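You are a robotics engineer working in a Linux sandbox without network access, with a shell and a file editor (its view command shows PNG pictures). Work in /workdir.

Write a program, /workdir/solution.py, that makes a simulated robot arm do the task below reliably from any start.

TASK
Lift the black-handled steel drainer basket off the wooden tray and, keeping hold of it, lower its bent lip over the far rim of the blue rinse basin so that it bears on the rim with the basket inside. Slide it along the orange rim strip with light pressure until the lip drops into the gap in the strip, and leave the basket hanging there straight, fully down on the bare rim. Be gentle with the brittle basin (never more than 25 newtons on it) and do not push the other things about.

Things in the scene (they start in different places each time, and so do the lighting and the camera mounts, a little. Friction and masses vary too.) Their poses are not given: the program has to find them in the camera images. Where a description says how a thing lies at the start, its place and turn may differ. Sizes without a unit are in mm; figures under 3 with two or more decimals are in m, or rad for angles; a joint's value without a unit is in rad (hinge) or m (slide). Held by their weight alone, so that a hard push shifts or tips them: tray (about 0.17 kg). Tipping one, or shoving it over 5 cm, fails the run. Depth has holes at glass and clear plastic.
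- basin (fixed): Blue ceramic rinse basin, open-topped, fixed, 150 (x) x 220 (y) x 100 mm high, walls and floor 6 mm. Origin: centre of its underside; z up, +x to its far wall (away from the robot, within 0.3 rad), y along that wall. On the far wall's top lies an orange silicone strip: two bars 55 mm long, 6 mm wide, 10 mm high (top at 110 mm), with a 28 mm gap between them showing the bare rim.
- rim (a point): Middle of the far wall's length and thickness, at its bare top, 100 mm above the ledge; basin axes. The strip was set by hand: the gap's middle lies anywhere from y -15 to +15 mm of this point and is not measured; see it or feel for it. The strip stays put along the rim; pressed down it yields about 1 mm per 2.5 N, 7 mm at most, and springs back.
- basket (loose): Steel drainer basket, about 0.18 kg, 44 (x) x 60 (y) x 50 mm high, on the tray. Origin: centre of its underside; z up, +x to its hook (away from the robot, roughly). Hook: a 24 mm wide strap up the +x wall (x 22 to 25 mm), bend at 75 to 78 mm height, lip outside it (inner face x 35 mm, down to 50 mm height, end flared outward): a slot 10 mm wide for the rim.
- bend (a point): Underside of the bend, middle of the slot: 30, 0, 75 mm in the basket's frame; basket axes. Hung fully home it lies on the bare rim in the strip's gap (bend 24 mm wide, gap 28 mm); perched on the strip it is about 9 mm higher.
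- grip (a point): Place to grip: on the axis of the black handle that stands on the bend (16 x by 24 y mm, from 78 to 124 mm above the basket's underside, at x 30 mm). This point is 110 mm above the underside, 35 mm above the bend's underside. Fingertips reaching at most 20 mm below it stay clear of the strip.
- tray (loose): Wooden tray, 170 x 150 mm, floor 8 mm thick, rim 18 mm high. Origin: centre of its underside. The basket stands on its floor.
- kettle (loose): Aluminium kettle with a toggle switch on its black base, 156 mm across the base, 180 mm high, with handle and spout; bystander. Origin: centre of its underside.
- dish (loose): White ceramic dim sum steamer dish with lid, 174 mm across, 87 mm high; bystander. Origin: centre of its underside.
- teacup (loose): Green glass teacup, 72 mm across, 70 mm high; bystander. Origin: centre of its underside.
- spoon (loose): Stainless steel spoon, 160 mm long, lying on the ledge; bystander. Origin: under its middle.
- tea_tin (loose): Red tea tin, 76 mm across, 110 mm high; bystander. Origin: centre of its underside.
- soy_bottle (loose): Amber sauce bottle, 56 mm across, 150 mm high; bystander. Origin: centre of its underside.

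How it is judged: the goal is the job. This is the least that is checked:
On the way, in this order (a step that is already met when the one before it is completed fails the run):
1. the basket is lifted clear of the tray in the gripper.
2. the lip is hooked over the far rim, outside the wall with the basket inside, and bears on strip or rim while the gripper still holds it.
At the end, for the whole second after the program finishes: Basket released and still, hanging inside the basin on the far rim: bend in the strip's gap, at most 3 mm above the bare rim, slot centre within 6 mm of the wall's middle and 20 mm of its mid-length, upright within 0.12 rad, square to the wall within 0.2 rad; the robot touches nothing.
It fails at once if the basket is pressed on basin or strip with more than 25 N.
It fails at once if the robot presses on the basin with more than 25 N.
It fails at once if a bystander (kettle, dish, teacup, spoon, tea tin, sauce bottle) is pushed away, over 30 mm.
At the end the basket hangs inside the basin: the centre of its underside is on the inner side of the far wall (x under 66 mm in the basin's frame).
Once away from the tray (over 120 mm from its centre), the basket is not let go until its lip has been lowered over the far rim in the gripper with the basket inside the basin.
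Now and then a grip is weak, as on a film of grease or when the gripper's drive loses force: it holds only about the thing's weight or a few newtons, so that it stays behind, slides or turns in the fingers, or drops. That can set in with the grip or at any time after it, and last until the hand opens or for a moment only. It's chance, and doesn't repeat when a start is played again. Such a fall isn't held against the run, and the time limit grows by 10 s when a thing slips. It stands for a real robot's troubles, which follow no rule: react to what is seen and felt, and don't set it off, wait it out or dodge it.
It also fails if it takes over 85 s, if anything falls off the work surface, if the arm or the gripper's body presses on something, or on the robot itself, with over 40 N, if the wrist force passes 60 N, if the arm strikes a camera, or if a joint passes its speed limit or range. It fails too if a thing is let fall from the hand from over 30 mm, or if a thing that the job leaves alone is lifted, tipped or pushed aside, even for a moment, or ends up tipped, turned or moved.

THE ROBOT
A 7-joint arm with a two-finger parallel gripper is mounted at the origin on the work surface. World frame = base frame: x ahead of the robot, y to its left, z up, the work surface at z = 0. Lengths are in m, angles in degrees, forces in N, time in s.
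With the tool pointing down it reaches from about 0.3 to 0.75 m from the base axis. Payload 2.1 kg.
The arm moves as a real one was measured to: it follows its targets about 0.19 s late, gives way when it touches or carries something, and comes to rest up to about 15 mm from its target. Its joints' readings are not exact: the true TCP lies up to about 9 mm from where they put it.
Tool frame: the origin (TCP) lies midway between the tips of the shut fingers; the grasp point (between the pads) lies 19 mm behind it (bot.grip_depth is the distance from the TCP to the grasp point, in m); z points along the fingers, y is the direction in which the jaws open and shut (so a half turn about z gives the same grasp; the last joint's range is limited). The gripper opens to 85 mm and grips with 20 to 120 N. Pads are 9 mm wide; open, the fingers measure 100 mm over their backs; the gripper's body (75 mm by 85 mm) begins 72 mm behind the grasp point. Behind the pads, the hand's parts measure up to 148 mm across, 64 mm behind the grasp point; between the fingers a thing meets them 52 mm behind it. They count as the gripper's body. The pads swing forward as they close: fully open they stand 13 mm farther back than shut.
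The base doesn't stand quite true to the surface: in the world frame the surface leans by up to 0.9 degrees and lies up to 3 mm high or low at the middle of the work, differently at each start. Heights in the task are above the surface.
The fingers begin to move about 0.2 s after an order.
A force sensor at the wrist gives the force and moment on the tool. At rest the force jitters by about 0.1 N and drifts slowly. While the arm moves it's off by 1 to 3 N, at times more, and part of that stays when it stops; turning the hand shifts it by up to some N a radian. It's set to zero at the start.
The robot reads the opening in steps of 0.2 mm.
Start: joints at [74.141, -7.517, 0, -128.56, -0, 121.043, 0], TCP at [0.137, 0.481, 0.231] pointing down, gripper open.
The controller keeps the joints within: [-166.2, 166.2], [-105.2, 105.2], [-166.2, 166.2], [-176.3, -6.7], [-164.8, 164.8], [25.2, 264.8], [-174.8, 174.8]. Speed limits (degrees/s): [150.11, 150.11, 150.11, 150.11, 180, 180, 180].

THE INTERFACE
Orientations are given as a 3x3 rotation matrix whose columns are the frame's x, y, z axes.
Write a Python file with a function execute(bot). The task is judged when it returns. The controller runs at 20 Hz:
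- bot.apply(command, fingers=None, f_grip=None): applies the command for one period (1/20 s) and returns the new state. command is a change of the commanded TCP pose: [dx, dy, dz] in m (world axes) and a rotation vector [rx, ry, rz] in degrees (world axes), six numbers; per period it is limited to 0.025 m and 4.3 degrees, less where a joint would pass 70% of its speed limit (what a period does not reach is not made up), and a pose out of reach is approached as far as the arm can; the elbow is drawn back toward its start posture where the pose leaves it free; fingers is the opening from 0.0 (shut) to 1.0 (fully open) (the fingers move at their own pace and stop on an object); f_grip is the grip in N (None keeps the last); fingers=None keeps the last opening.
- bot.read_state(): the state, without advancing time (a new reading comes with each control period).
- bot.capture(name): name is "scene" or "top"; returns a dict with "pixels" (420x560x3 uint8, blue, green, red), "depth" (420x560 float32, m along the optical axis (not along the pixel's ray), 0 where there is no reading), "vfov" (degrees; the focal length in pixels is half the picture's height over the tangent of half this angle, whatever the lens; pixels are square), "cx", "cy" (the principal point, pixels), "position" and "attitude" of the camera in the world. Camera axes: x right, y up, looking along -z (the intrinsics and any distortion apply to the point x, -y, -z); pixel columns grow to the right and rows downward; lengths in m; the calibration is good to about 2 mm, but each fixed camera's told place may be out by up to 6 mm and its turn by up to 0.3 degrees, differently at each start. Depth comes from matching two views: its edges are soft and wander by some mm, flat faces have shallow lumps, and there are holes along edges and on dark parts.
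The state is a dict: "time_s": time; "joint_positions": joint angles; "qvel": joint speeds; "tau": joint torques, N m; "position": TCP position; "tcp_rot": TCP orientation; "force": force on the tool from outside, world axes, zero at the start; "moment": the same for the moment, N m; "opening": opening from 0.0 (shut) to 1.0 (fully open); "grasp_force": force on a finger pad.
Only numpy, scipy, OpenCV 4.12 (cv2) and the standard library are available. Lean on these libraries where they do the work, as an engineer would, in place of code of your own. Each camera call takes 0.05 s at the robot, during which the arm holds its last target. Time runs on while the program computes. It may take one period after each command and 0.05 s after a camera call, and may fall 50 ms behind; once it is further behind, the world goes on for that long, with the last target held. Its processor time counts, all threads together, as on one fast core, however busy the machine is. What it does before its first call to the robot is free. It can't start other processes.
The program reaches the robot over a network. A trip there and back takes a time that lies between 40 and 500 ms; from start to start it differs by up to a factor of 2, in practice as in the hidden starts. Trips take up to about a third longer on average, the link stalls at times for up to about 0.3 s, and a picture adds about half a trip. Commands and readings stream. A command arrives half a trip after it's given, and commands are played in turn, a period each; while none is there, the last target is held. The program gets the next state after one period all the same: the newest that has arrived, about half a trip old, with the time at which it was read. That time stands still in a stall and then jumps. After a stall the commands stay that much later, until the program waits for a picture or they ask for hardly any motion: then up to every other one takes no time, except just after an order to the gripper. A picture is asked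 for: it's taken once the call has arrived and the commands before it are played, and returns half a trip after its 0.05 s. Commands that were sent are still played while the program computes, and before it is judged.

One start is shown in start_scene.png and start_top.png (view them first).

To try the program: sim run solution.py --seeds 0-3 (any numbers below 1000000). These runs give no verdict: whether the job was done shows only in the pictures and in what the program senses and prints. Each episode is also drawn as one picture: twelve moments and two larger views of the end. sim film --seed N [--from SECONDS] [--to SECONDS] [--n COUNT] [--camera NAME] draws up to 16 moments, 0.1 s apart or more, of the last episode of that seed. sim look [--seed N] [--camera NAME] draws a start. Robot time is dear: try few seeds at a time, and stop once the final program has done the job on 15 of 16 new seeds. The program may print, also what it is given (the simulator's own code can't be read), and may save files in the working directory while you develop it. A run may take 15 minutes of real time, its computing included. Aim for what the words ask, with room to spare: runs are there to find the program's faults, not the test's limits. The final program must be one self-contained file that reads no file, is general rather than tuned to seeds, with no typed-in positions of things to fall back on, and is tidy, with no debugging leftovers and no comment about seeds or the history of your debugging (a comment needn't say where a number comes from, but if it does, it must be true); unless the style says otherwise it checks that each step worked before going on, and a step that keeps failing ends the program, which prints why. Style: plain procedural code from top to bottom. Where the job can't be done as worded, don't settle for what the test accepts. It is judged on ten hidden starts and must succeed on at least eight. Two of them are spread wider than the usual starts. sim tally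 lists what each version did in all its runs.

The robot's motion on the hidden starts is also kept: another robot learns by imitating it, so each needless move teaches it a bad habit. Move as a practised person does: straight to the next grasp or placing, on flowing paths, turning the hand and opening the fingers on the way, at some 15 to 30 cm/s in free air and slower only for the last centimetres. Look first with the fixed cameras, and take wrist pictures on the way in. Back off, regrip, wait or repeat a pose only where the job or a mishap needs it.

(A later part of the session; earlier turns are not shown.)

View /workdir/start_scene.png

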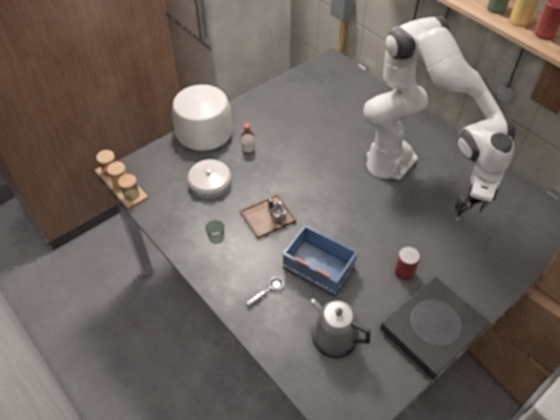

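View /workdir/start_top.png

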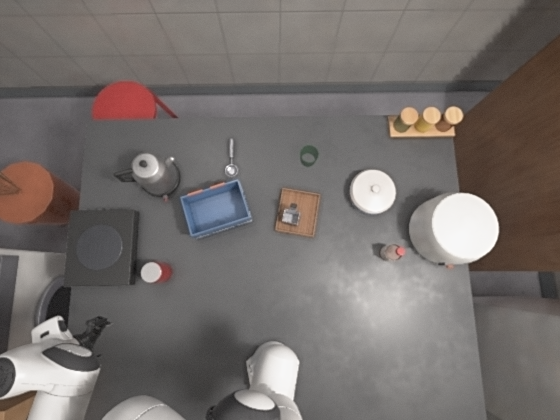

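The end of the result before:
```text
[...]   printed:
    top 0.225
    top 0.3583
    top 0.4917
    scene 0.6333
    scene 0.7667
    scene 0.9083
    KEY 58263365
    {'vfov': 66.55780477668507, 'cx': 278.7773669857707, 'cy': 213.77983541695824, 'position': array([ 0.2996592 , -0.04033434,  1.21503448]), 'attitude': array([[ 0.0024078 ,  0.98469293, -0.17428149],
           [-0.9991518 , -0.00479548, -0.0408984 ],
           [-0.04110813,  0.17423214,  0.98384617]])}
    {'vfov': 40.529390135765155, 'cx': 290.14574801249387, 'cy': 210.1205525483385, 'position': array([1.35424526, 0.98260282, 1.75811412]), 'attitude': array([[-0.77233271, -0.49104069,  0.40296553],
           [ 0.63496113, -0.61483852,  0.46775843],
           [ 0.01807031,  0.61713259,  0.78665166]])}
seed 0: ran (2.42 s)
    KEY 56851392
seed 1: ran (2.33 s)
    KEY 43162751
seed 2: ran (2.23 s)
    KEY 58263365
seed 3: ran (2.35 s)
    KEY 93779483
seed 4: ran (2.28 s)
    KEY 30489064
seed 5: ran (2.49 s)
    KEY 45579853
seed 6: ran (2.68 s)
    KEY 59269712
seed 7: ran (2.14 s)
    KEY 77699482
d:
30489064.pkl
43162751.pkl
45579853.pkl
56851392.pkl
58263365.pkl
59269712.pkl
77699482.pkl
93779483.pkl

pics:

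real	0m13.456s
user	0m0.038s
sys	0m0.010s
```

```bash
cd /workdir; i=0; for k in $(grep KEY grab.log | awk '{print $2}'); do mv d/$k.pkl d/s$i.pkl; i=$((i+1)); done
cat > v.py <<'E'
import numpy as np,cv2,pickle
def load(i): return pickle.load(open(f'd/s{i}.pkl','rb'))
def cloud(c,d=None):
    d=c['depth'] if d is None else d
    f=210/np.tan(np.radians(c['vfov'])/2)
    v,u=np.mgrid[:420,:560]
    r=np.stack([(u-c['cx'])/f,-(v-c['cy'])/f,-np.ones_like(u)],-1)@c['attitude'].T
    return c['position']+r*d[...,None]
def proj(c,p):
    f=210/np.tan(np.radians(c['vfov'])/2)
    q=(np.asarray(p)-c['position'])@c['attitude']
    return np.stack([c['cx']+f*q[...,0]/-q[...,2],c['cy']-f*q[...,1]/-q[...,2]],-1)
E
cat > a.py <<'E'
from v import *
T=[load(i)['top'][0]['pixels'] for i in range(8)]
cv2.imwrite('o.png',np.vstack([np.hstack([cv2.resize(t[100:320,130:430],None,fx=1.6,fy=1.6) for t in T[j:j+4]]) for j in (0,4)]))
rows=[]
o=load(0)
for n in ['top','scene']:
    c=o[n][0]; u,v=proj(c,[.52,.02,.05]).astype(int)
    sl=np.s_[v-50:v+50,u-85:u+85]
    z=cloud(c)[...,2]; zi=cv2.applyColorMap(np.clip((z+.01)/.15*255,0,255).astype('u1'),cv2.COLORMAP_TURBO); zi[c['depth']==0]=0
    rows.append(np.hstack([cv2.resize(x[sl],None,fx=5.5,fy=5.5,interpolation=0) for x in (c['pixels'],zi)]))
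    d0,d1=o[n][0]['depth'][sl],o[n][1]['depth'][sl]; m=(d0>0)&(d1>0)
    print(np.std((d0-d1)[m]),np.median(abs(d0-d1)[m]),np.std(o[n][0]['pixels'][sl]*1.-o[n][1]['pixels'][sl]))
cv2.imwrite('o2.png',np.vstack(rows))
E
python3 a.py
```

View /workdir/o.png

View /workdir/o2.png

```text
0.005134596 0.0030106306 2.1152387336711937
0.011518085 0.00789845 2.0785854030050204
```

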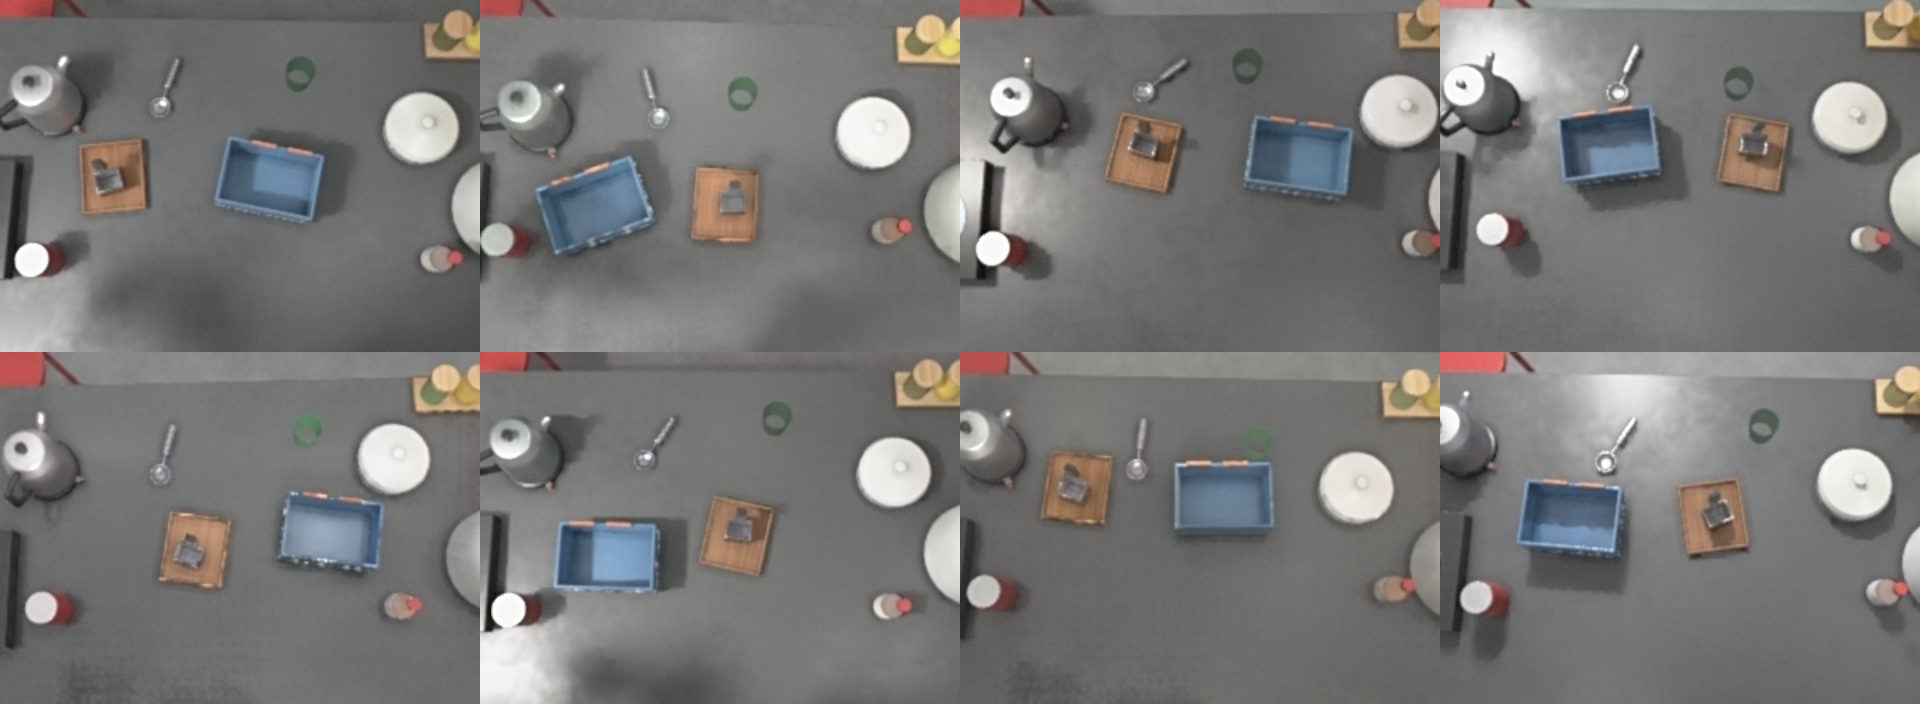

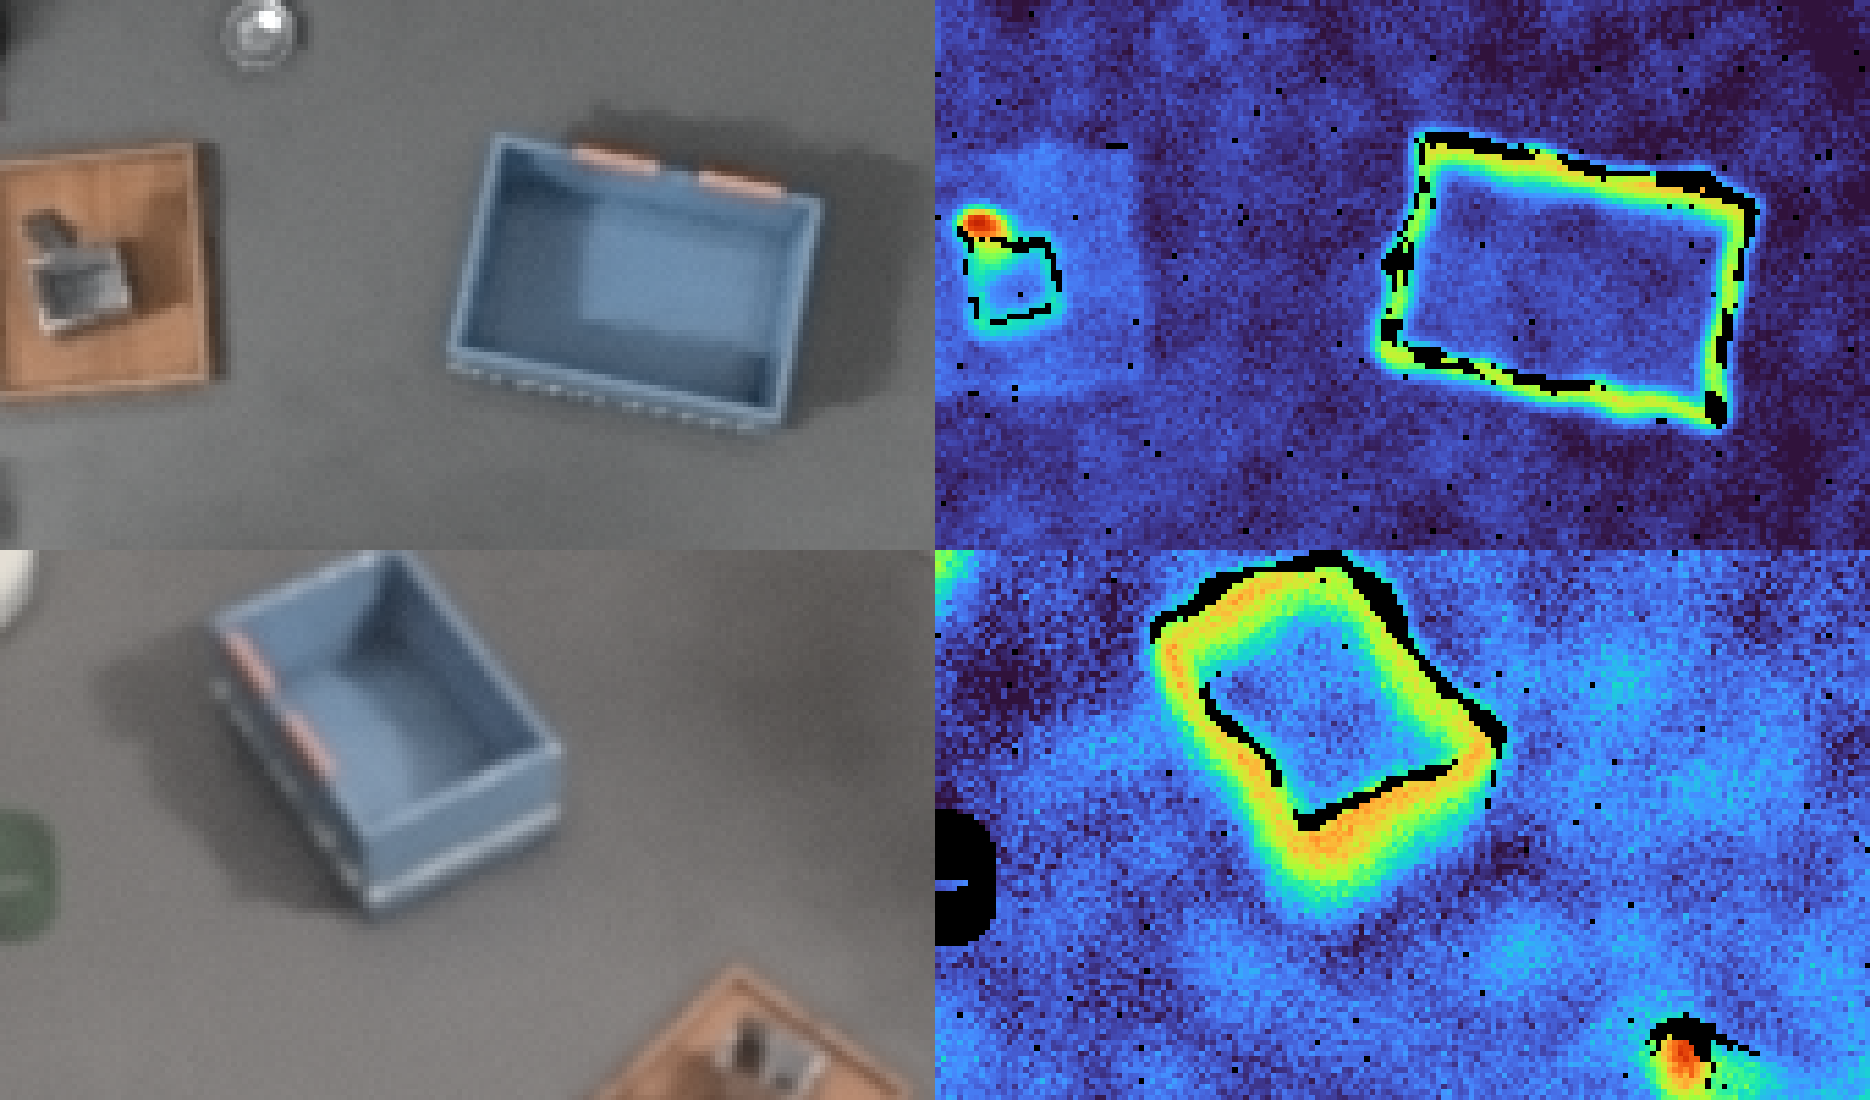

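```bash
cd /workdir; cat > a.py <<'E'
from v import *
rows=[]
for i in range(8):
    o=load(i); c=o['top'][0]
    P=cloud(c); hsv=cv2.cvtColor(c['pixels'],cv2.COLOR_BGR2HSV)
    m=(hsv[...,0]>5)&(hsv[...,0]<20)&(hsv[...,1]>70)&(abs(P[...,2])<.04)&(abs(P[...,0]-.52)<.25)&(abs(P[...,1])<.45)&(c['depth']>0)
    p=np.median(P[m],0); 
    r=[]
    for n in ['top','scene']:
        c=o[n][0]; u,v=proj(c,p+[0,0,.04]).astype(int)
        sl=np.s_[v-26:v+26,u-26:u+26]
        r.append(cv2.resize(c['pixels'][sl],None,fx=9,fy=9,interpolation=cv2.INTER_CUBIC))
        P=cloud(c); m=(abs(P[...,2])<.03)&(abs(P[...,0]-.52)<.3)&(abs(P[...,1])<.5)&(c['depth']>0)
        Q=P[m]
        for k in range(4):
            A=np.c_[Q[:,0]-.52,Q[:,1],np.ones(len(Q))]; co=np.linalg.lstsq(A,Q[:,2],rcond=None)[0]; e=Q[:,2]-A@co; Q=Q[abs(e)<2.5*e.std()]
        print(i,n,p.round(3),(co*1000).round(1),e.std())
    rows.append(np.hstack(r))
cv2.imwrite('o.png',np.vstack([np.hstack(rows[j:j+2]) for j in (0,2,4,6)]))
E
python3 a.py; sim look --seed 0 --camera foo; sim look --seed 0
```

View /workdir/o.png

```text
0 top [0.534 0.271 0.008] [-3.5  8.9 -3.2] 0.003652866981263405
0 scene [0.534 0.271 0.008] [-7.6 15.2  8.7] 0.007645840649082789
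1 top [ 0.456 -0.032  0.002] [-13.2   4.3  -7. ] 0.0035413738709173183
1 scene [ 0.456 -0.032  0.002] [-10.7   1.1   4.6] 0.007908767857151586
2 top [0.569 0.136 0.009] [ 3.6 12.  -1.2] 0.003446906986355211
2 scene [0.569 0.136 0.009] [ 4.2 15.9 -5.2] 0.00827093805562429
3 top [ 0.554 -0.2    0.011] [14.  -1.2  1.7] 0.0036560143016161613
3 scene [ 0.554 -0.2    0.011] [16.6  5.5 -6.6] 0.008203657355183537
4 top [0.503 0.065 0.01 ] [-8.4 -2.8  0.7] 0.0036471152425266344
4 scene [0.503 0.065 0.01 ] [-8.  -6.8  2.6] 0.008246484092821256
5 top [ 0.492 -0.064  0.009] [-1.3 13.4  0.6] 0.003650486760334672
5 scene [ 0.492 -0.064  0.009] [ 0.5 13.3  9.8] 0.008166289770903026
6 top [0.635 0.254 0.01 ] [-5.3  0.9  2. ] 0.0035262317597233696
6 scene [0.635 0.254 0.01 ] [-2.8  3.5  4.3] 0.008292051283620447
7 top [ 0.556 -0.066  0.009] [11.7 12.5  1.8] 0.003450343875927151
7 scene [ 0.556 -0.066  0.009] [ 4.9 14.6 12.5] 0.007574956375339552
picture: /workdir/pics/look_2.png
refused: cameras: scene, top
```

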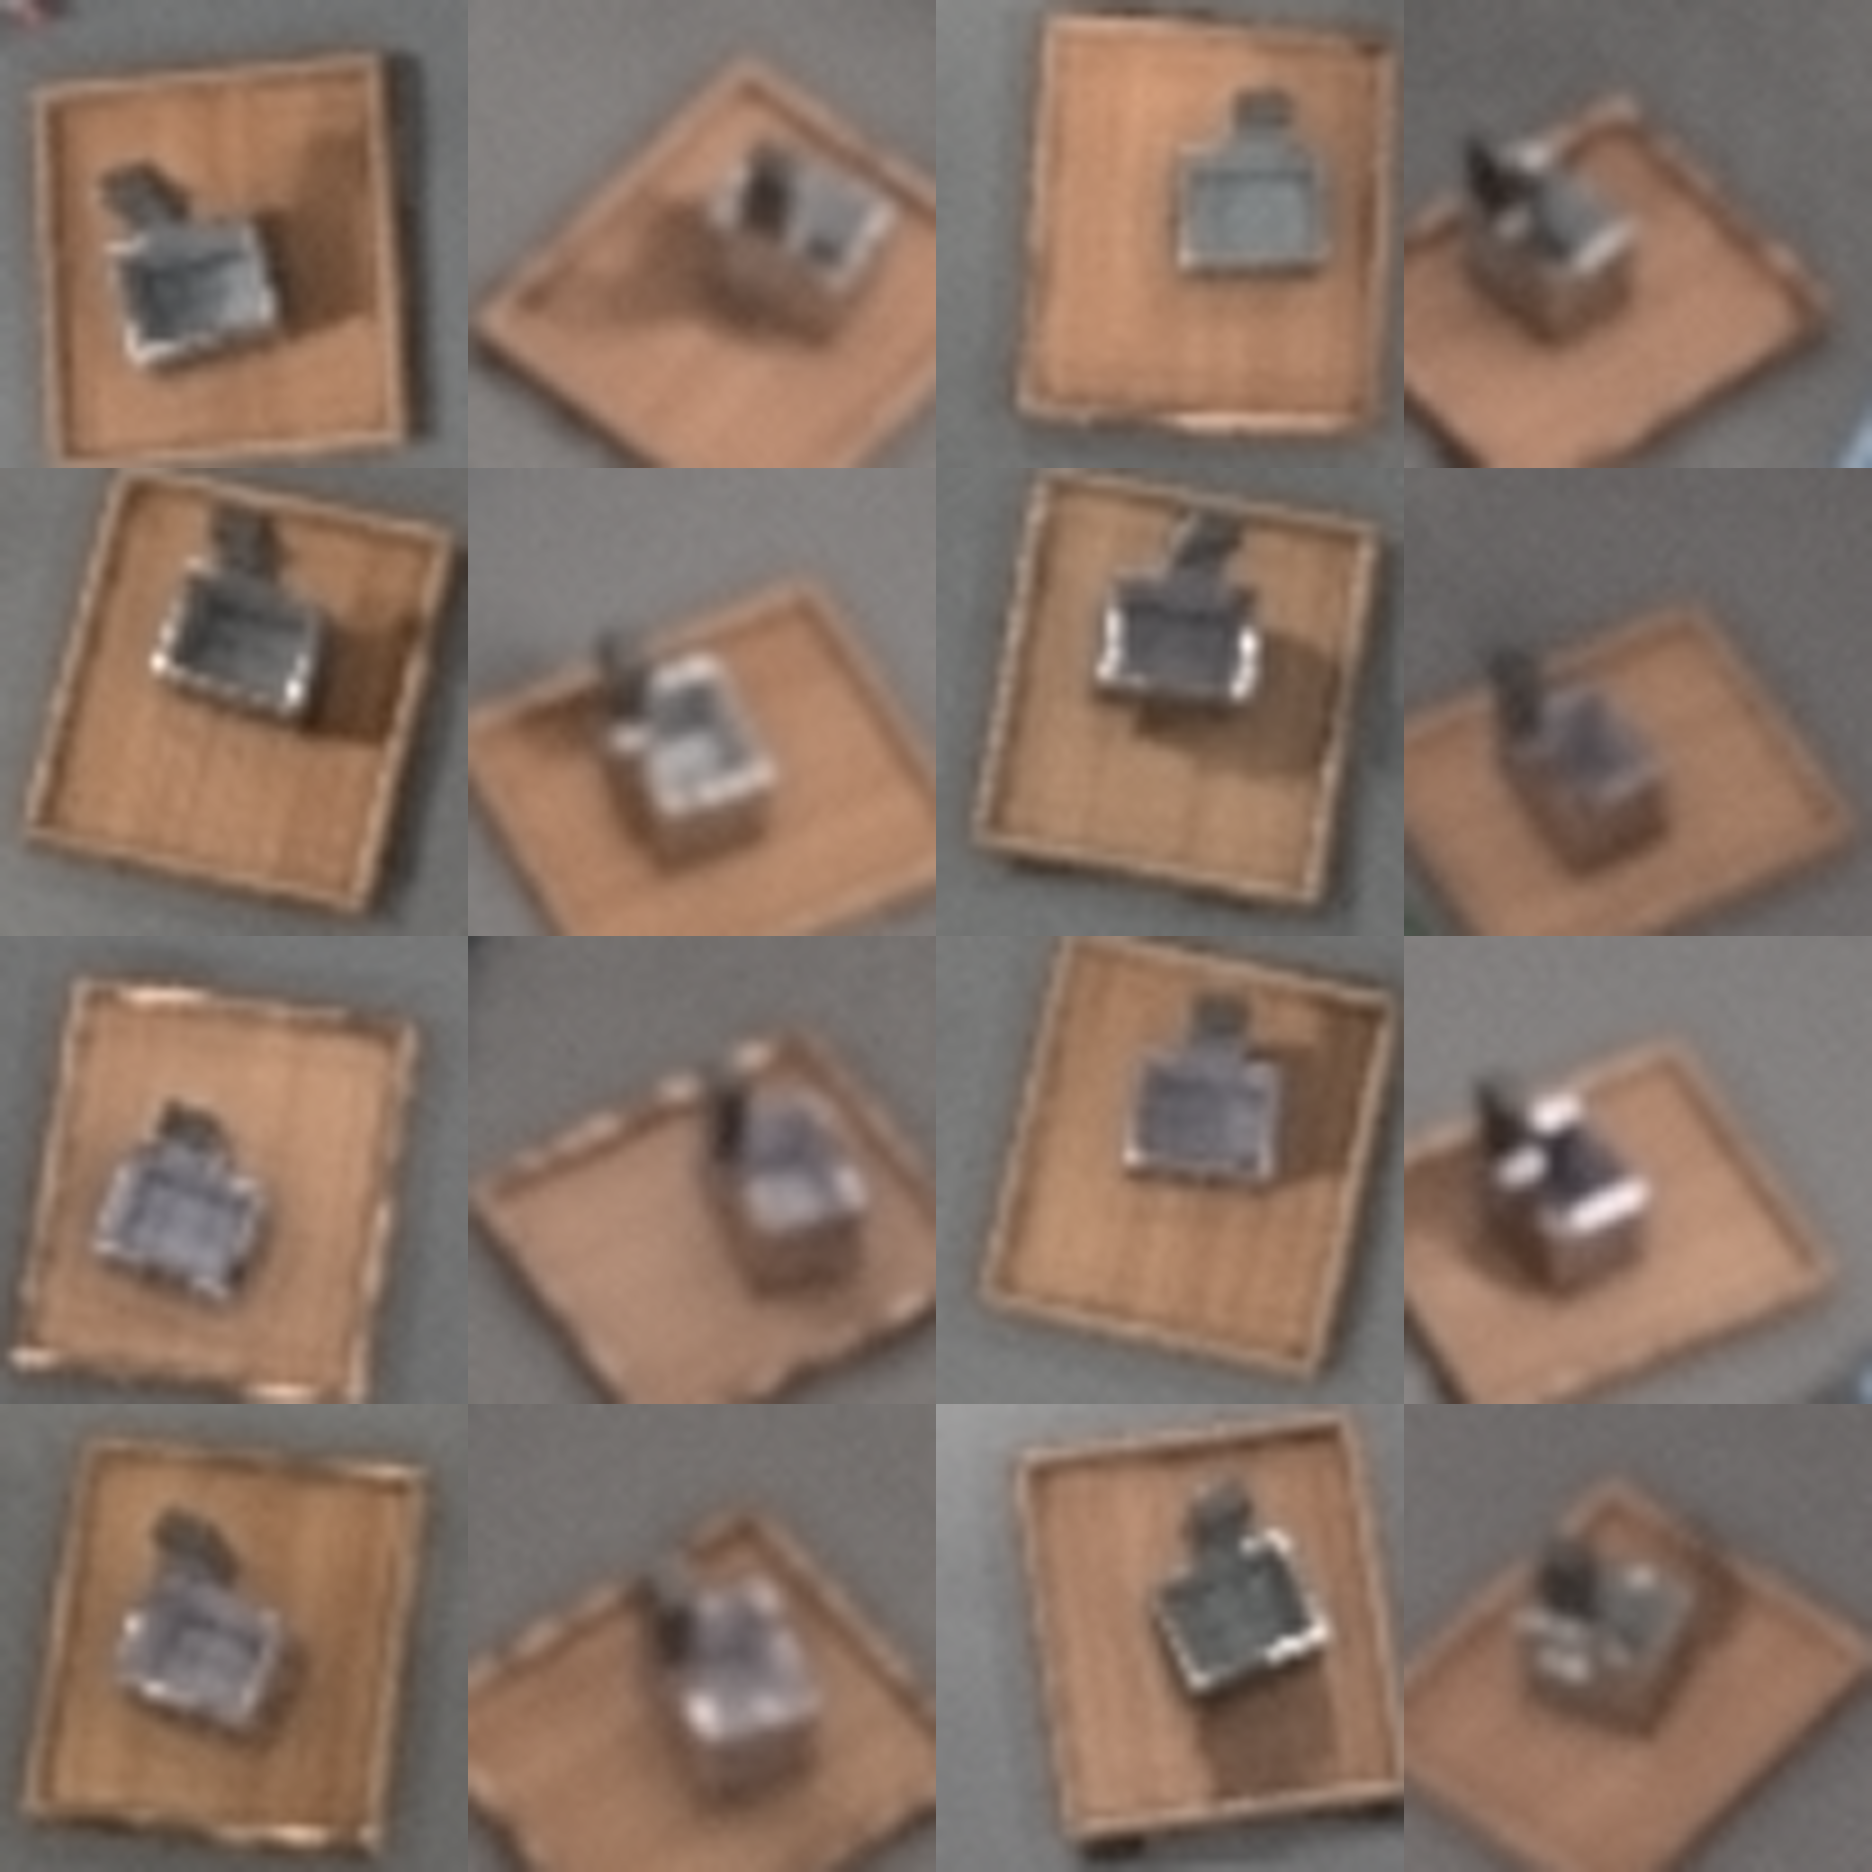

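```bash
cd /workdir; cat > per.py <<'E'
import itertools

import cv2
import numpy as np
from scipy import ndimage, optimize
from scipy.spatial.transform import Rotation

UP = np.array([0.0, 0.0, 1.0])
BASKET_BOXES = np.array([[[-22, 22], [-30, 30], [0, 50]], [[22, 25], [-12, 12], [0, 78]],
                         [[35, 38], [-12, 12], [47, 78]], [[22, 38], [-12, 12], [75, 124]]]) / 1000
BASKET_CORNERS = np.array([list(itertools.product(*box)) for box in BASKET_BOXES])

def turn(yaw):
    return Rotation.from_rotvec(yaw * UP).as_matrix()

def focal(view):
    return view["depth"].shape[0] / 2 / np.tan(np.radians(view["vfov"]) / 2)

def rays(view, u, v):
    f = focal(view)
    return np.stack([(u - view["cx"]) / f, (view["cy"] - v) / f, -np.ones(np.shape(u))], -1) @ view["attitude"].T

def project(view, points):
    q = (points - view["position"]) @ view["attitude"]
    f = focal(view)
    return np.stack([view["cx"] - f * q[..., 0] / q[..., 2], view["cy"] + f * q[..., 1] / q[..., 2]], -1)

def prepare(view):
    view = dict(view)
    v, u = np.indices(view["depth"].shape)
    view["points"] = view["position"] + rays(view, u, v) * view["depth"][..., None]
    x, y, z = np.moveaxis(view["points"], -1, 0)
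    view["work"] = (view["depth"] > 0) & (x > 0.2) & (np.hypot(x, y) < 0.88) & (abs(y) < 0.55) & (z > -0.04) & (z < 0.16)
    blue, _, red = np.moveaxis(view["pixels"].astype(np.float32), -1, 0)
    view["warmth"] = (red - blue) / (red + blue + 10)
    view["warmth"] -= np.median(view["warmth"][view["work"]])
    return view

def fit_surface(view):
    p = view["points"][view["work"]][::7]
    p = p[abs(p[:, 2]) < 0.03]
    for _ in range(4):
        a = np.c_[p[:, :2], np.ones(len(p))]
        plane = np.linalg.lstsq(a, p[:, 2], rcond=None)[0]
        error = p[:, 2] - a @ plane
        p = p[abs(error) < 2.2 * error.std()]
    return plane

def height(plane, p):
    return p[..., 2] - p[..., :2] @ plane[:2] - plane[2]

def on_level(view, plane, u, v, level):
    r = rays(view, u, v)
    reach = (level - height(plane, view["position"])) / (r[..., 2] - r[..., :2] @ plane[:2])
    return view["position"] + r * reach[..., None]

def blobs(mask, least):
    n, labels, stats, _ = cv2.connectedComponentsWithStats(mask.astype(np.uint8))
    order = 1 + np.argsort(-stats[1:, cv2.CC_STAT_AREA])
    return [labels == i for i in order if stats[i, cv2.CC_STAT_AREA] >= least]

def hull(mask):
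    out = np.zeros(mask.shape, np.uint8)
    return cv2.fillConvexPoly(out, cv2.convexHull(cv2.findNonZero(mask.astype(np.uint8))), 1) > 0

def grow(mask, pixels):
    return cv2.dilate(mask.astype(np.uint8), np.ones((2 * pixels + 1,) * 2, np.uint8)) > 0

def silhouette(view, boxes, corner, size, blur=0.9):
    fine = 6
    canvas = np.zeros((size * fine, size * fine), np.uint8)
    for box in (project(view, boxes) - corner + 0.5) * fine - 0.5:
        cv2.fillConvexPoly(canvas, cv2.convexHull(np.round(box * 16).astype(np.int32)), 255, cv2.LINE_8, 4)
    small = cv2.resize(canvas, (size, size), interpolation=cv2.INTER_AREA).astype(np.float32) / 255
    return cv2.GaussianBlur(small, (0, 0), blur)

def window(image, corner, size):
    return cv2.getRectSubPix(image.astype(np.float32), (size, size), tuple(corner + (size - 1) / 2))

def find_gap(view, plane):
    level = height(plane, view["points"])
    for blue in blobs((view["warmth"] < -0.09) & grow(view["work"], 2), 600):
        basin = hull(blue)
        b, g, r = np.moveaxis(view["pixels"].astype(np.float32), -1, 0)
        orange = r - b - np.median((r - b)[view["work"]])
        near = grow(basin, 3) & grow(view["work"] & (level > 0.06), 2)
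        peak = np.sort(orange[near])[-20]
        bars = []
        for bar in blobs(near & (orange > max(0.35 * peak, 8)), 12):
            v, u = np.nonzero(bar)
            p = on_level(view, plane, u, v, 0.108)
            w = np.minimum(orange[bar], 0.7 * peak) - 0.3 * peak
            bars.append(np.average(p, 0, w))
        for one, other in itertools.combinations(bars, 2):
            along = (one - other) * np.sign(one[1] - other[1])
            yaw = np.arctan2(-along[0], along[1])
            if abs(np.linalg.norm(along) - 0.083) < 0.01 and abs(yaw) < 0.7:
                print('bars',np.linalg.norm(along),peak)
                return (one + other) / 2, yaw
    return None

def find_basket(view, plane):
    level = height(plane, view["points"])
    for wood in blobs((view["warmth"] > 0.12) & grow(view["work"] & (level < 0.03), 1), 500):
        tray = hull(wood)
        body = blobs(tray & (view["warmth"] < 0.1), 100)
        if not body: continue
        v, u = np.nonzero(body[0])
        start = on_level(view, plane, u.mean(), v.mean(), 0.05)
        size = 44
        corner = np.round([u.mean(), v.mean()]) - size // 2
        lo, hi = np.median(view["warmth"][body[0]]), np.median(view["warmth"][wood])
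        seen = np.clip((hi - window(view["warmth"], corner, size)) / (hi - lo), 0, 1)
        weight = window(~grow(~tray, 2), corner, size)
        def pose(q):
            return np.array([q[0], q[1], q[:2] @ plane[:2] + plane[2] + 0.008]), turn(q[2] * 30)
        def cost(q):
            p, r = pose(q)
            return np.sum(weight * (silhouette(view, BASKET_CORNERS @ r.T + p, corner, size) - seen) ** 2)
        q = min((np.array([start[0] - 0.006 * np.cos(a), start[1] - 0.006 * np.sin(a), a / 30]) for a in np.arange(-3, 3.2, 0.2)), key=cost)
        fit = optimize.minimize(cost, q, method="Nelder-Mead", options=dict(initial_simplex=q + 0.004 * np.eye(4, 3), xatol=2e-4, fatol=0.05))
        print('basket cost',fit.fun,fit.nfev)
        return pose(fit.x)
E
cat > a.py <<'E'
from v import load
from per import *
import time
T=[]
for i in range(8):
  for k in range(2):
    t=time.process_time()
    c=prepare(load(i)['top'][k]); pl=fit_surface(c); g,y=find_gap(c,pl); p,R=find_basket(c,pl)
    print(i,g.round(4),round(y,3),p.round(4),np.arctan2(R[1,0],R[0,0]).round(3),time.process_time()-t)
  for ctr,B in ((p+[0.01,0,.05],BASKET_CORNERS@R.T+p),(g,np.array([list(itertools.product([-.003,.003],[s*.014,s*.069],[-.008,.002])) for s in(1,-1)])@turn(y).T+g)):
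    co=np.round(project(c,ctr)).astype(int)-25
    im=cv2.resize(c['pixels'][co[1]:co[1]+50,co[0]:co[0]+50],None,fx=8,fy=8,interpolation=cv2.INTER_CUBIC)
    for b in (project(c,B)-co+.5)*8-.5: cv2.polylines(im,[cv2.convexHull(b.round().astype('i4'))],True,(0,255,0))
    T.append(im)
cv2.imwrite('o.png',np.vstack([np.hstack(T[j:j+4]) for j in range(0,16,4)]))
E
python3 a.py
```

View /workdir/o.png

```text
bars 0.08499963066643891 42.0
basket cost 26.93801498413086 39
0 [ 0.5885 -0.1162  0.1033] -0.2 [0.5198 0.2971 0.0071] -1.567 0.05638060999999994
bars 0.08263302143376405 42.0
basket cost 27.805837631225586 36
0 [ 0.5891 -0.1166  0.1034] -0.195 [0.5204 0.2974 0.007 ] -1.597 0.03552402999999993
bars 0.0830311035723342 47.0
basket cost 14.141666412353516 47
1 [0.522  0.2829 0.1019] 0.358 [ 0.4814 -0.0589  0.0011] -2.531 0.03897144000000008
bars 0.08299583812005008 47.0
basket cost 14.409076690673828 63
1 [0.5225 0.283  0.1021] 0.374 [ 0.4801 -0.0657  0.0011] 2.205 0.030254959999999942
bars 0.08323295398811946 41.0
basket cost 27.731834411621094 43
2 [ 0.6349 -0.2244  0.1044] -0.138 [0.6082 0.1362 0.0086] 2.633 0.035084890000000035
bars 0.08192018234886551 40.0
basket cost 26.895200729370117 68
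2 [ 0.6345 -0.2249  0.1043] -0.145 [0.6078 0.1365 0.0085] 2.62 0.029247400000000034
bars 0.08258491744870146 43.0
basket cost 17.574684143066406 49
3 [0.6457 0.1518 0.111 ] 0.149 [ 0.591  -0.2026  0.0108] -0.085 0.03683086000000002
bars 0.08210721876304397 43.0
basket cost 17.606395721435547 46
3 [0.6456 0.1519 0.1112] 0.152 [ 0.5906 -0.2025  0.0107] -0.085 0.03249970999999996
bars 0.07893273594866966 37.0
basket cost 13.183107376098633 56
4 [ 0.6037 -0.2453  0.1082] -0.145 [0.494  0.0873 0.0085] 2.378 0.034724109999999975
bars 0.07899967463652684 36.0
basket cost 13.148246765136719 60
4 [ 0.6035 -0.2459  0.1084] -0.158 [0.4939 0.0871 0.0085] 2.398 0.03019371999999998
bars 0.07956762800211842 40.0
basket cost 17.549489974975586 35
5 [0.5265 0.2384 0.1117] -0.02 [ 0.5274 -0.0754  0.0075] -2.502 0.02837215000000004
bars 0.07890987679776824 40.0
basket cost 17.244760513305664 60
5 [0.5266 0.2382 0.1118] -0.012 [ 0.5276 -0.075   0.0078] -2.491 0.02877342000000005
bars 0.08257971835500696 52.0
basket cost 20.570377349853516 53
6 [ 0.6856 -0.0659  0.1086] 0.016 [0.6409 0.2759 0.0091] -2.137 0.033922589999999975
bars 0.08243282635369005 52.0
basket cost 20.115110397338867 48
6 [ 0.6858 -0.0655  0.1085] 0.024 [0.6406 0.2762 0.009 ] -2.126 0.027231200000000122
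bars 0.08295698539681778 41.0
basket cost 24.4160213470459 57
7 [0.6182 0.2393 0.1136] -0.065 [ 0.5775 -0.0886  0.0093] -2.459 0.03376017000000009
bars 0.08418200635657296 41.0
basket cost 24.687305450439453 58
7 [0.6185 0.2396 0.1134] -0.074 [ 0.5774 -0.0883  0.009 ] -2.43 0.03457661000000001
```

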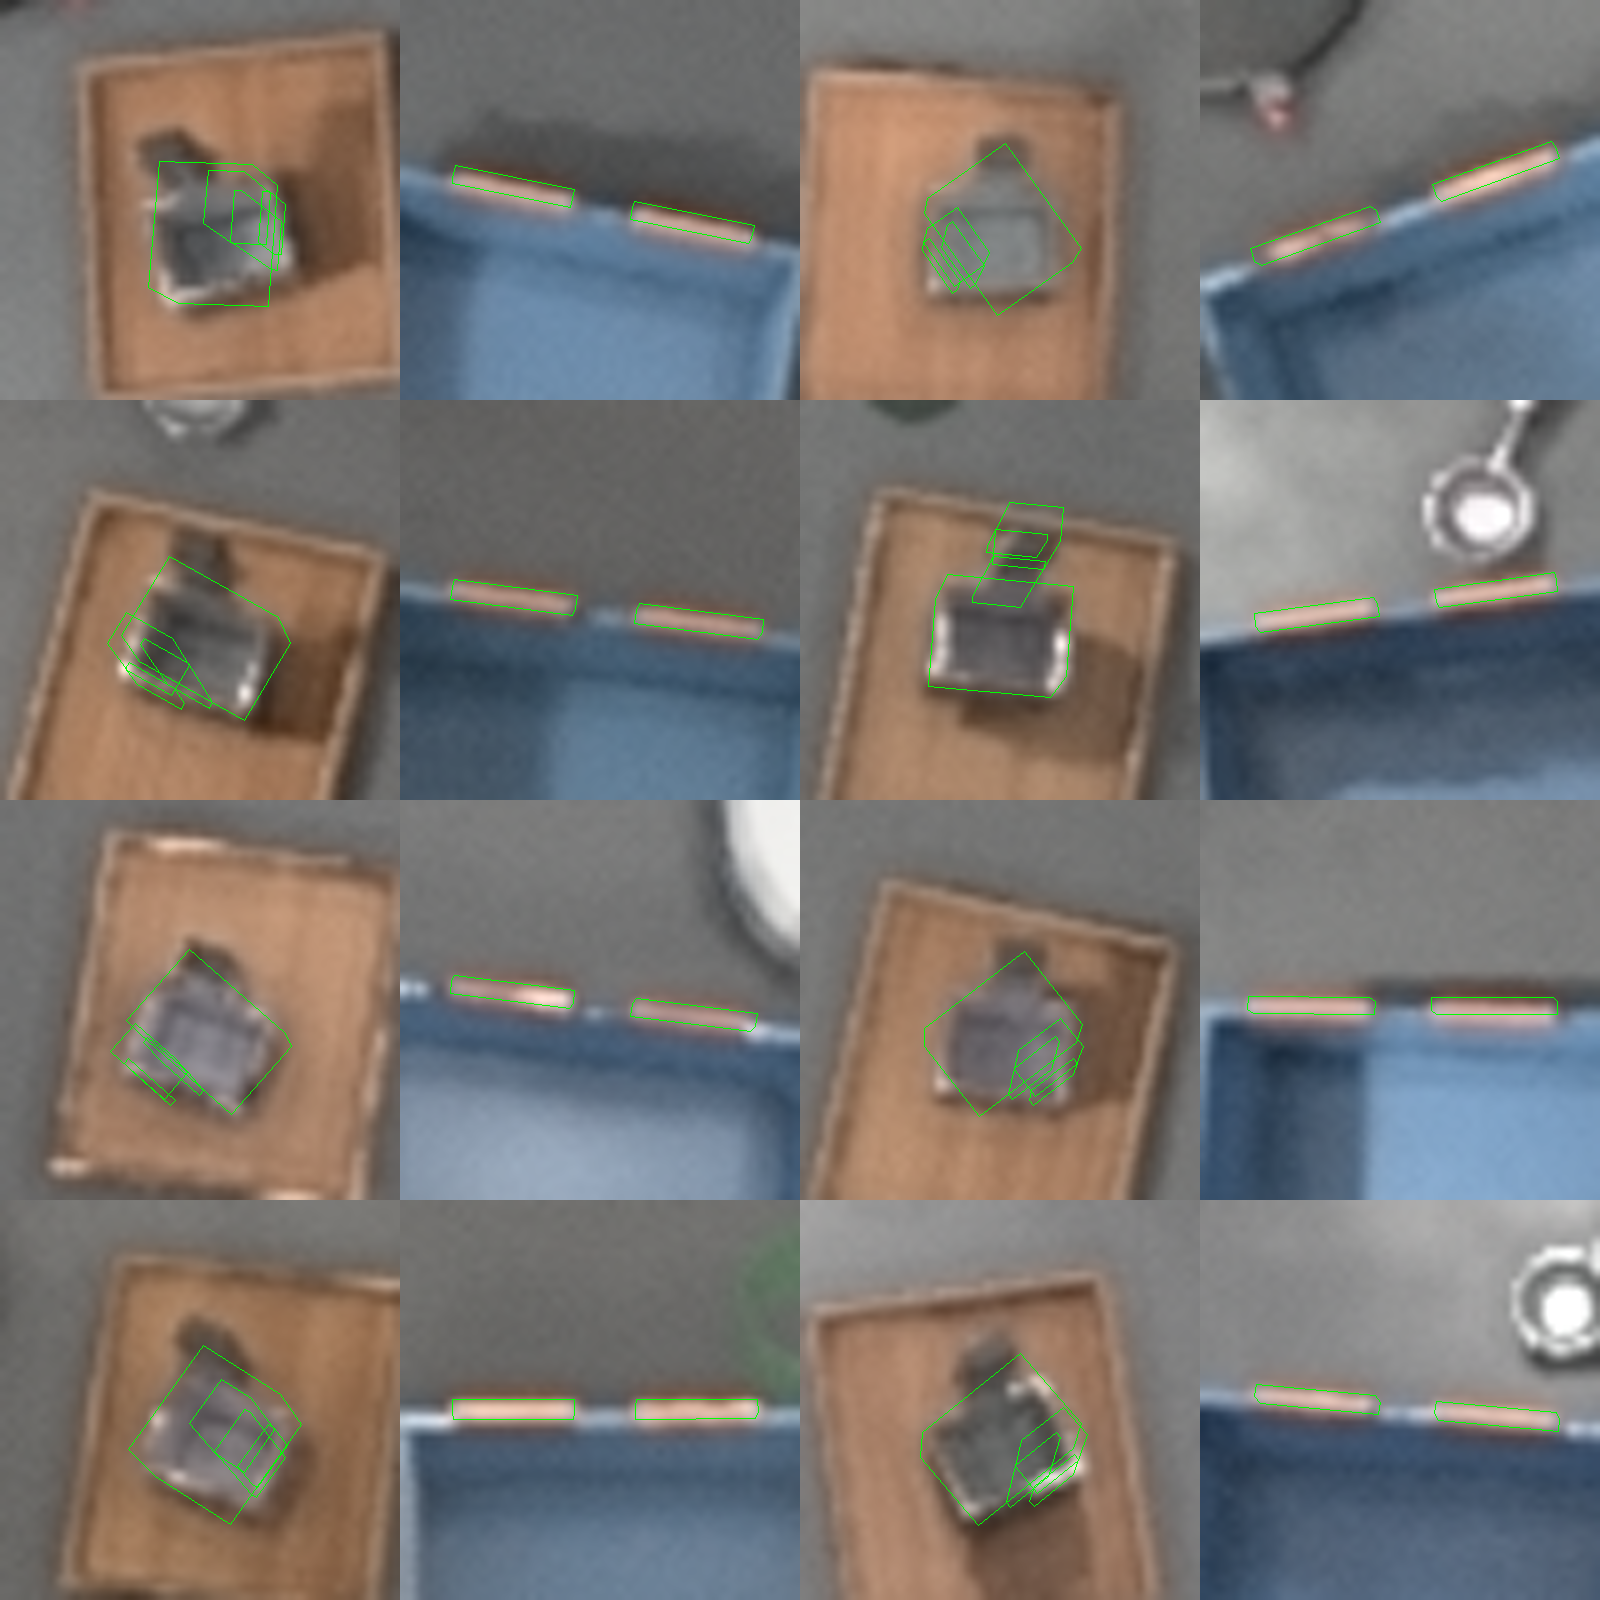

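```bash
cd /workdir; python3 - <<'E'
s=open('per.py').read()
s=s[:s.index('def find_basket')]+'''
def gradient(image):
    return np.stack([cv2.Scharr(image, -1, 1, 0), cv2.Scharr(image, -1, 0, 1)]) / 32

def find_basket(view, plane):
    level = height(plane, view["points"])
    for wood in blobs((view["warmth"] > 0.12) & grow(view["work"] & (level < 0.03), 1), 500):
        tray = hull(wood)
        body = blobs(~grow(~tray,2) & (view["warmth"] < 0.1), 100)
        if not body: continue
        v, u = np.nonzero(body[0])
        start = on_level(view, plane, u.mean(), v.mean(), 0.04)
        size = 44
        corner = np.round([u.mean(), v.mean()]) - size // 2
        v, u = np.nonzero(grow(body[0], 9) & view["work"] & (level > 0.095))
        towards = on_level(view, plane, u.mean(), v.mean(), 0.125) - start
        a0=np.arctan2(towards[1],towards[0])
        lo, hi = np.median(view["warmth"][body[0]]), np.median(view["warmth"][wood])
        seen = np.clip((hi - window(view["warmth"], corner, size)) / (hi - lo), 0, 1)
        weight = window(~grow(~tray, 2), corner, size)
        edges = gradient(np.log(window(cv2.cvtColor(view["pixels"], cv2.COLOR_BGR2GRAY), corner, size) + 10))
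        edges /= np.sqrt(np.sum(edges ** 2, 0) + 0.12 ** 2)
        def pose(q):
            return np.array([q[0], q[1], q[:2] @ plane[:2] + plane[2] + 0.008]), turn(q[2] * 30)
        def cost(q):
            p, r = pose(q)
            shape = silhouette(view, BASKET_CORNERS @ r.T + p, corner, size, 0.5)
            tint = cv2.GaussianBlur(shape, (0, 0), 1.6) ** 1.5
            return np.sum(weight * (tint - seen) ** 2) - np.sum(abs(np.sum(gradient(shape) * edges, 0)))
        q = min((np.array([start[0] - 0.004 * np.cos(a), start[1] - 0.004 * np.sin(a), a / 30]) for a in a0+np.arange(-.45, .5, 0.15)), key=cost)
        fit = optimize.minimize(cost, q, method="Nelder-Mead", options=dict(initial_simplex=q + 0.004 * np.eye(4, 3), xatol=1e-4, fatol=0.05))
        print('basket cost',fit.fun,fit.nfev,a0,len(u))
        return pose(fit.x)
'''
open('per.py','w').write(s)
E
python3 a.py | grep -v bars
```

View /workdir/o.png

```text
basket cost -22.192317962646484 55 -0.021454138907621476 23
0 [ 0.5885 -0.1162  0.1033] -0.2 [0.5139 0.292  0.0071] 0.331 0.06363310000000011
basket cost -21.885950088500977 54 -0.12053931460955389 32
0 [ 0.5891 -0.1166  0.1034] -0.195 [0.5137 0.2922 0.007 ] 0.316 0.04033270999999994
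basket cost -17.891284942626953 61 0.08576366577726677 24
1 [0.522  0.2829 0.1019] 0.358 [ 0.4717 -0.0619  0.0012] 0.014 0.04491820999999985
basket cost -18.013843536376953 46 0.0531870727494457 19
1 [0.5225 0.283  0.1021] 0.374 [ 0.4716 -0.062   0.0012] 0.048 0.03069241999999983
basket cost -25.429821014404297 56 -0.6431125025279871 21
2 [ 0.6349 -0.2244  0.1044] -0.138 [0.5986 0.1395 0.0086] -0.338 0.04002526999999989
basket cost -24.643539428710938 49 -0.5718112416564375 24
2 [ 0.6345 -0.2249  0.1043] -0.145 [0.5985 0.1392 0.0085] -0.317 0.029019090000000025
basket cost -26.101600646972656 52 0.24534033529906657 21
3 [0.6457 0.1518 0.111 ] 0.149 [ 0.5876 -0.2027  0.0107] -0.017 0.03494427999999994
basket cost -26.347415924072266 58 0.16705084525536745 23
3 [0.6456 0.1519 0.1112] 0.152 [ 0.5875 -0.2026  0.0106] -0.01 0.03678263999999998
basket cost -23.729354858398438 57 -0.48768045820980765 29
4 [ 0.6037 -0.2453  0.1082] -0.145 [0.4847 0.0922 0.0086] -0.438 0.03913180999999999
basket cost -23.645320892333984 61 -0.4712774682438166 20
4 [ 0.6035 -0.2459  0.1084] -0.158 [0.4845 0.0922 0.0086] -0.451 0.035238810000000065
basket cost -23.242063522338867 47 0.0958304584862841 27
5 [0.5265 0.2384 0.1117] -0.02 [ 0.5187 -0.0779  0.0075] -0.081 0.03404085000000001
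basket cost -23.440967559814453 50 -0.013073877548579603 27
5 [0.5266 0.2382 0.1118] -0.012 [ 0.5187 -0.0779  0.0077] -0.08 0.03619717000000011
basket cost -13.262397766113281 57 -0.9359689885542952 28
6 [ 0.6856 -0.0659  0.1086] 0.016 [0.6325 0.2751 0.0092] -0.478 0.039531390000000055
basket cost -13.630786895751953 66 -0.8126495028074529 31
6 [ 0.6858 -0.0655  0.1085] 0.024 [0.6326 0.2751 0.009 ] -0.449 0.03346999999999989
basket cost -31.84885025024414 50 0.641040186884945 31
7 [0.6182 0.2393 0.1136] -0.065 [ 0.5708 -0.0918  0.0092] 0.447 0.03786025000000004
basket cost -31.90958023071289 51 0.6664068375275736 40
7 [0.6185 0.2396 0.1134] -0.074 [ 0.5709 -0.0918  0.0089] 0.433 0.030429689999999843
```

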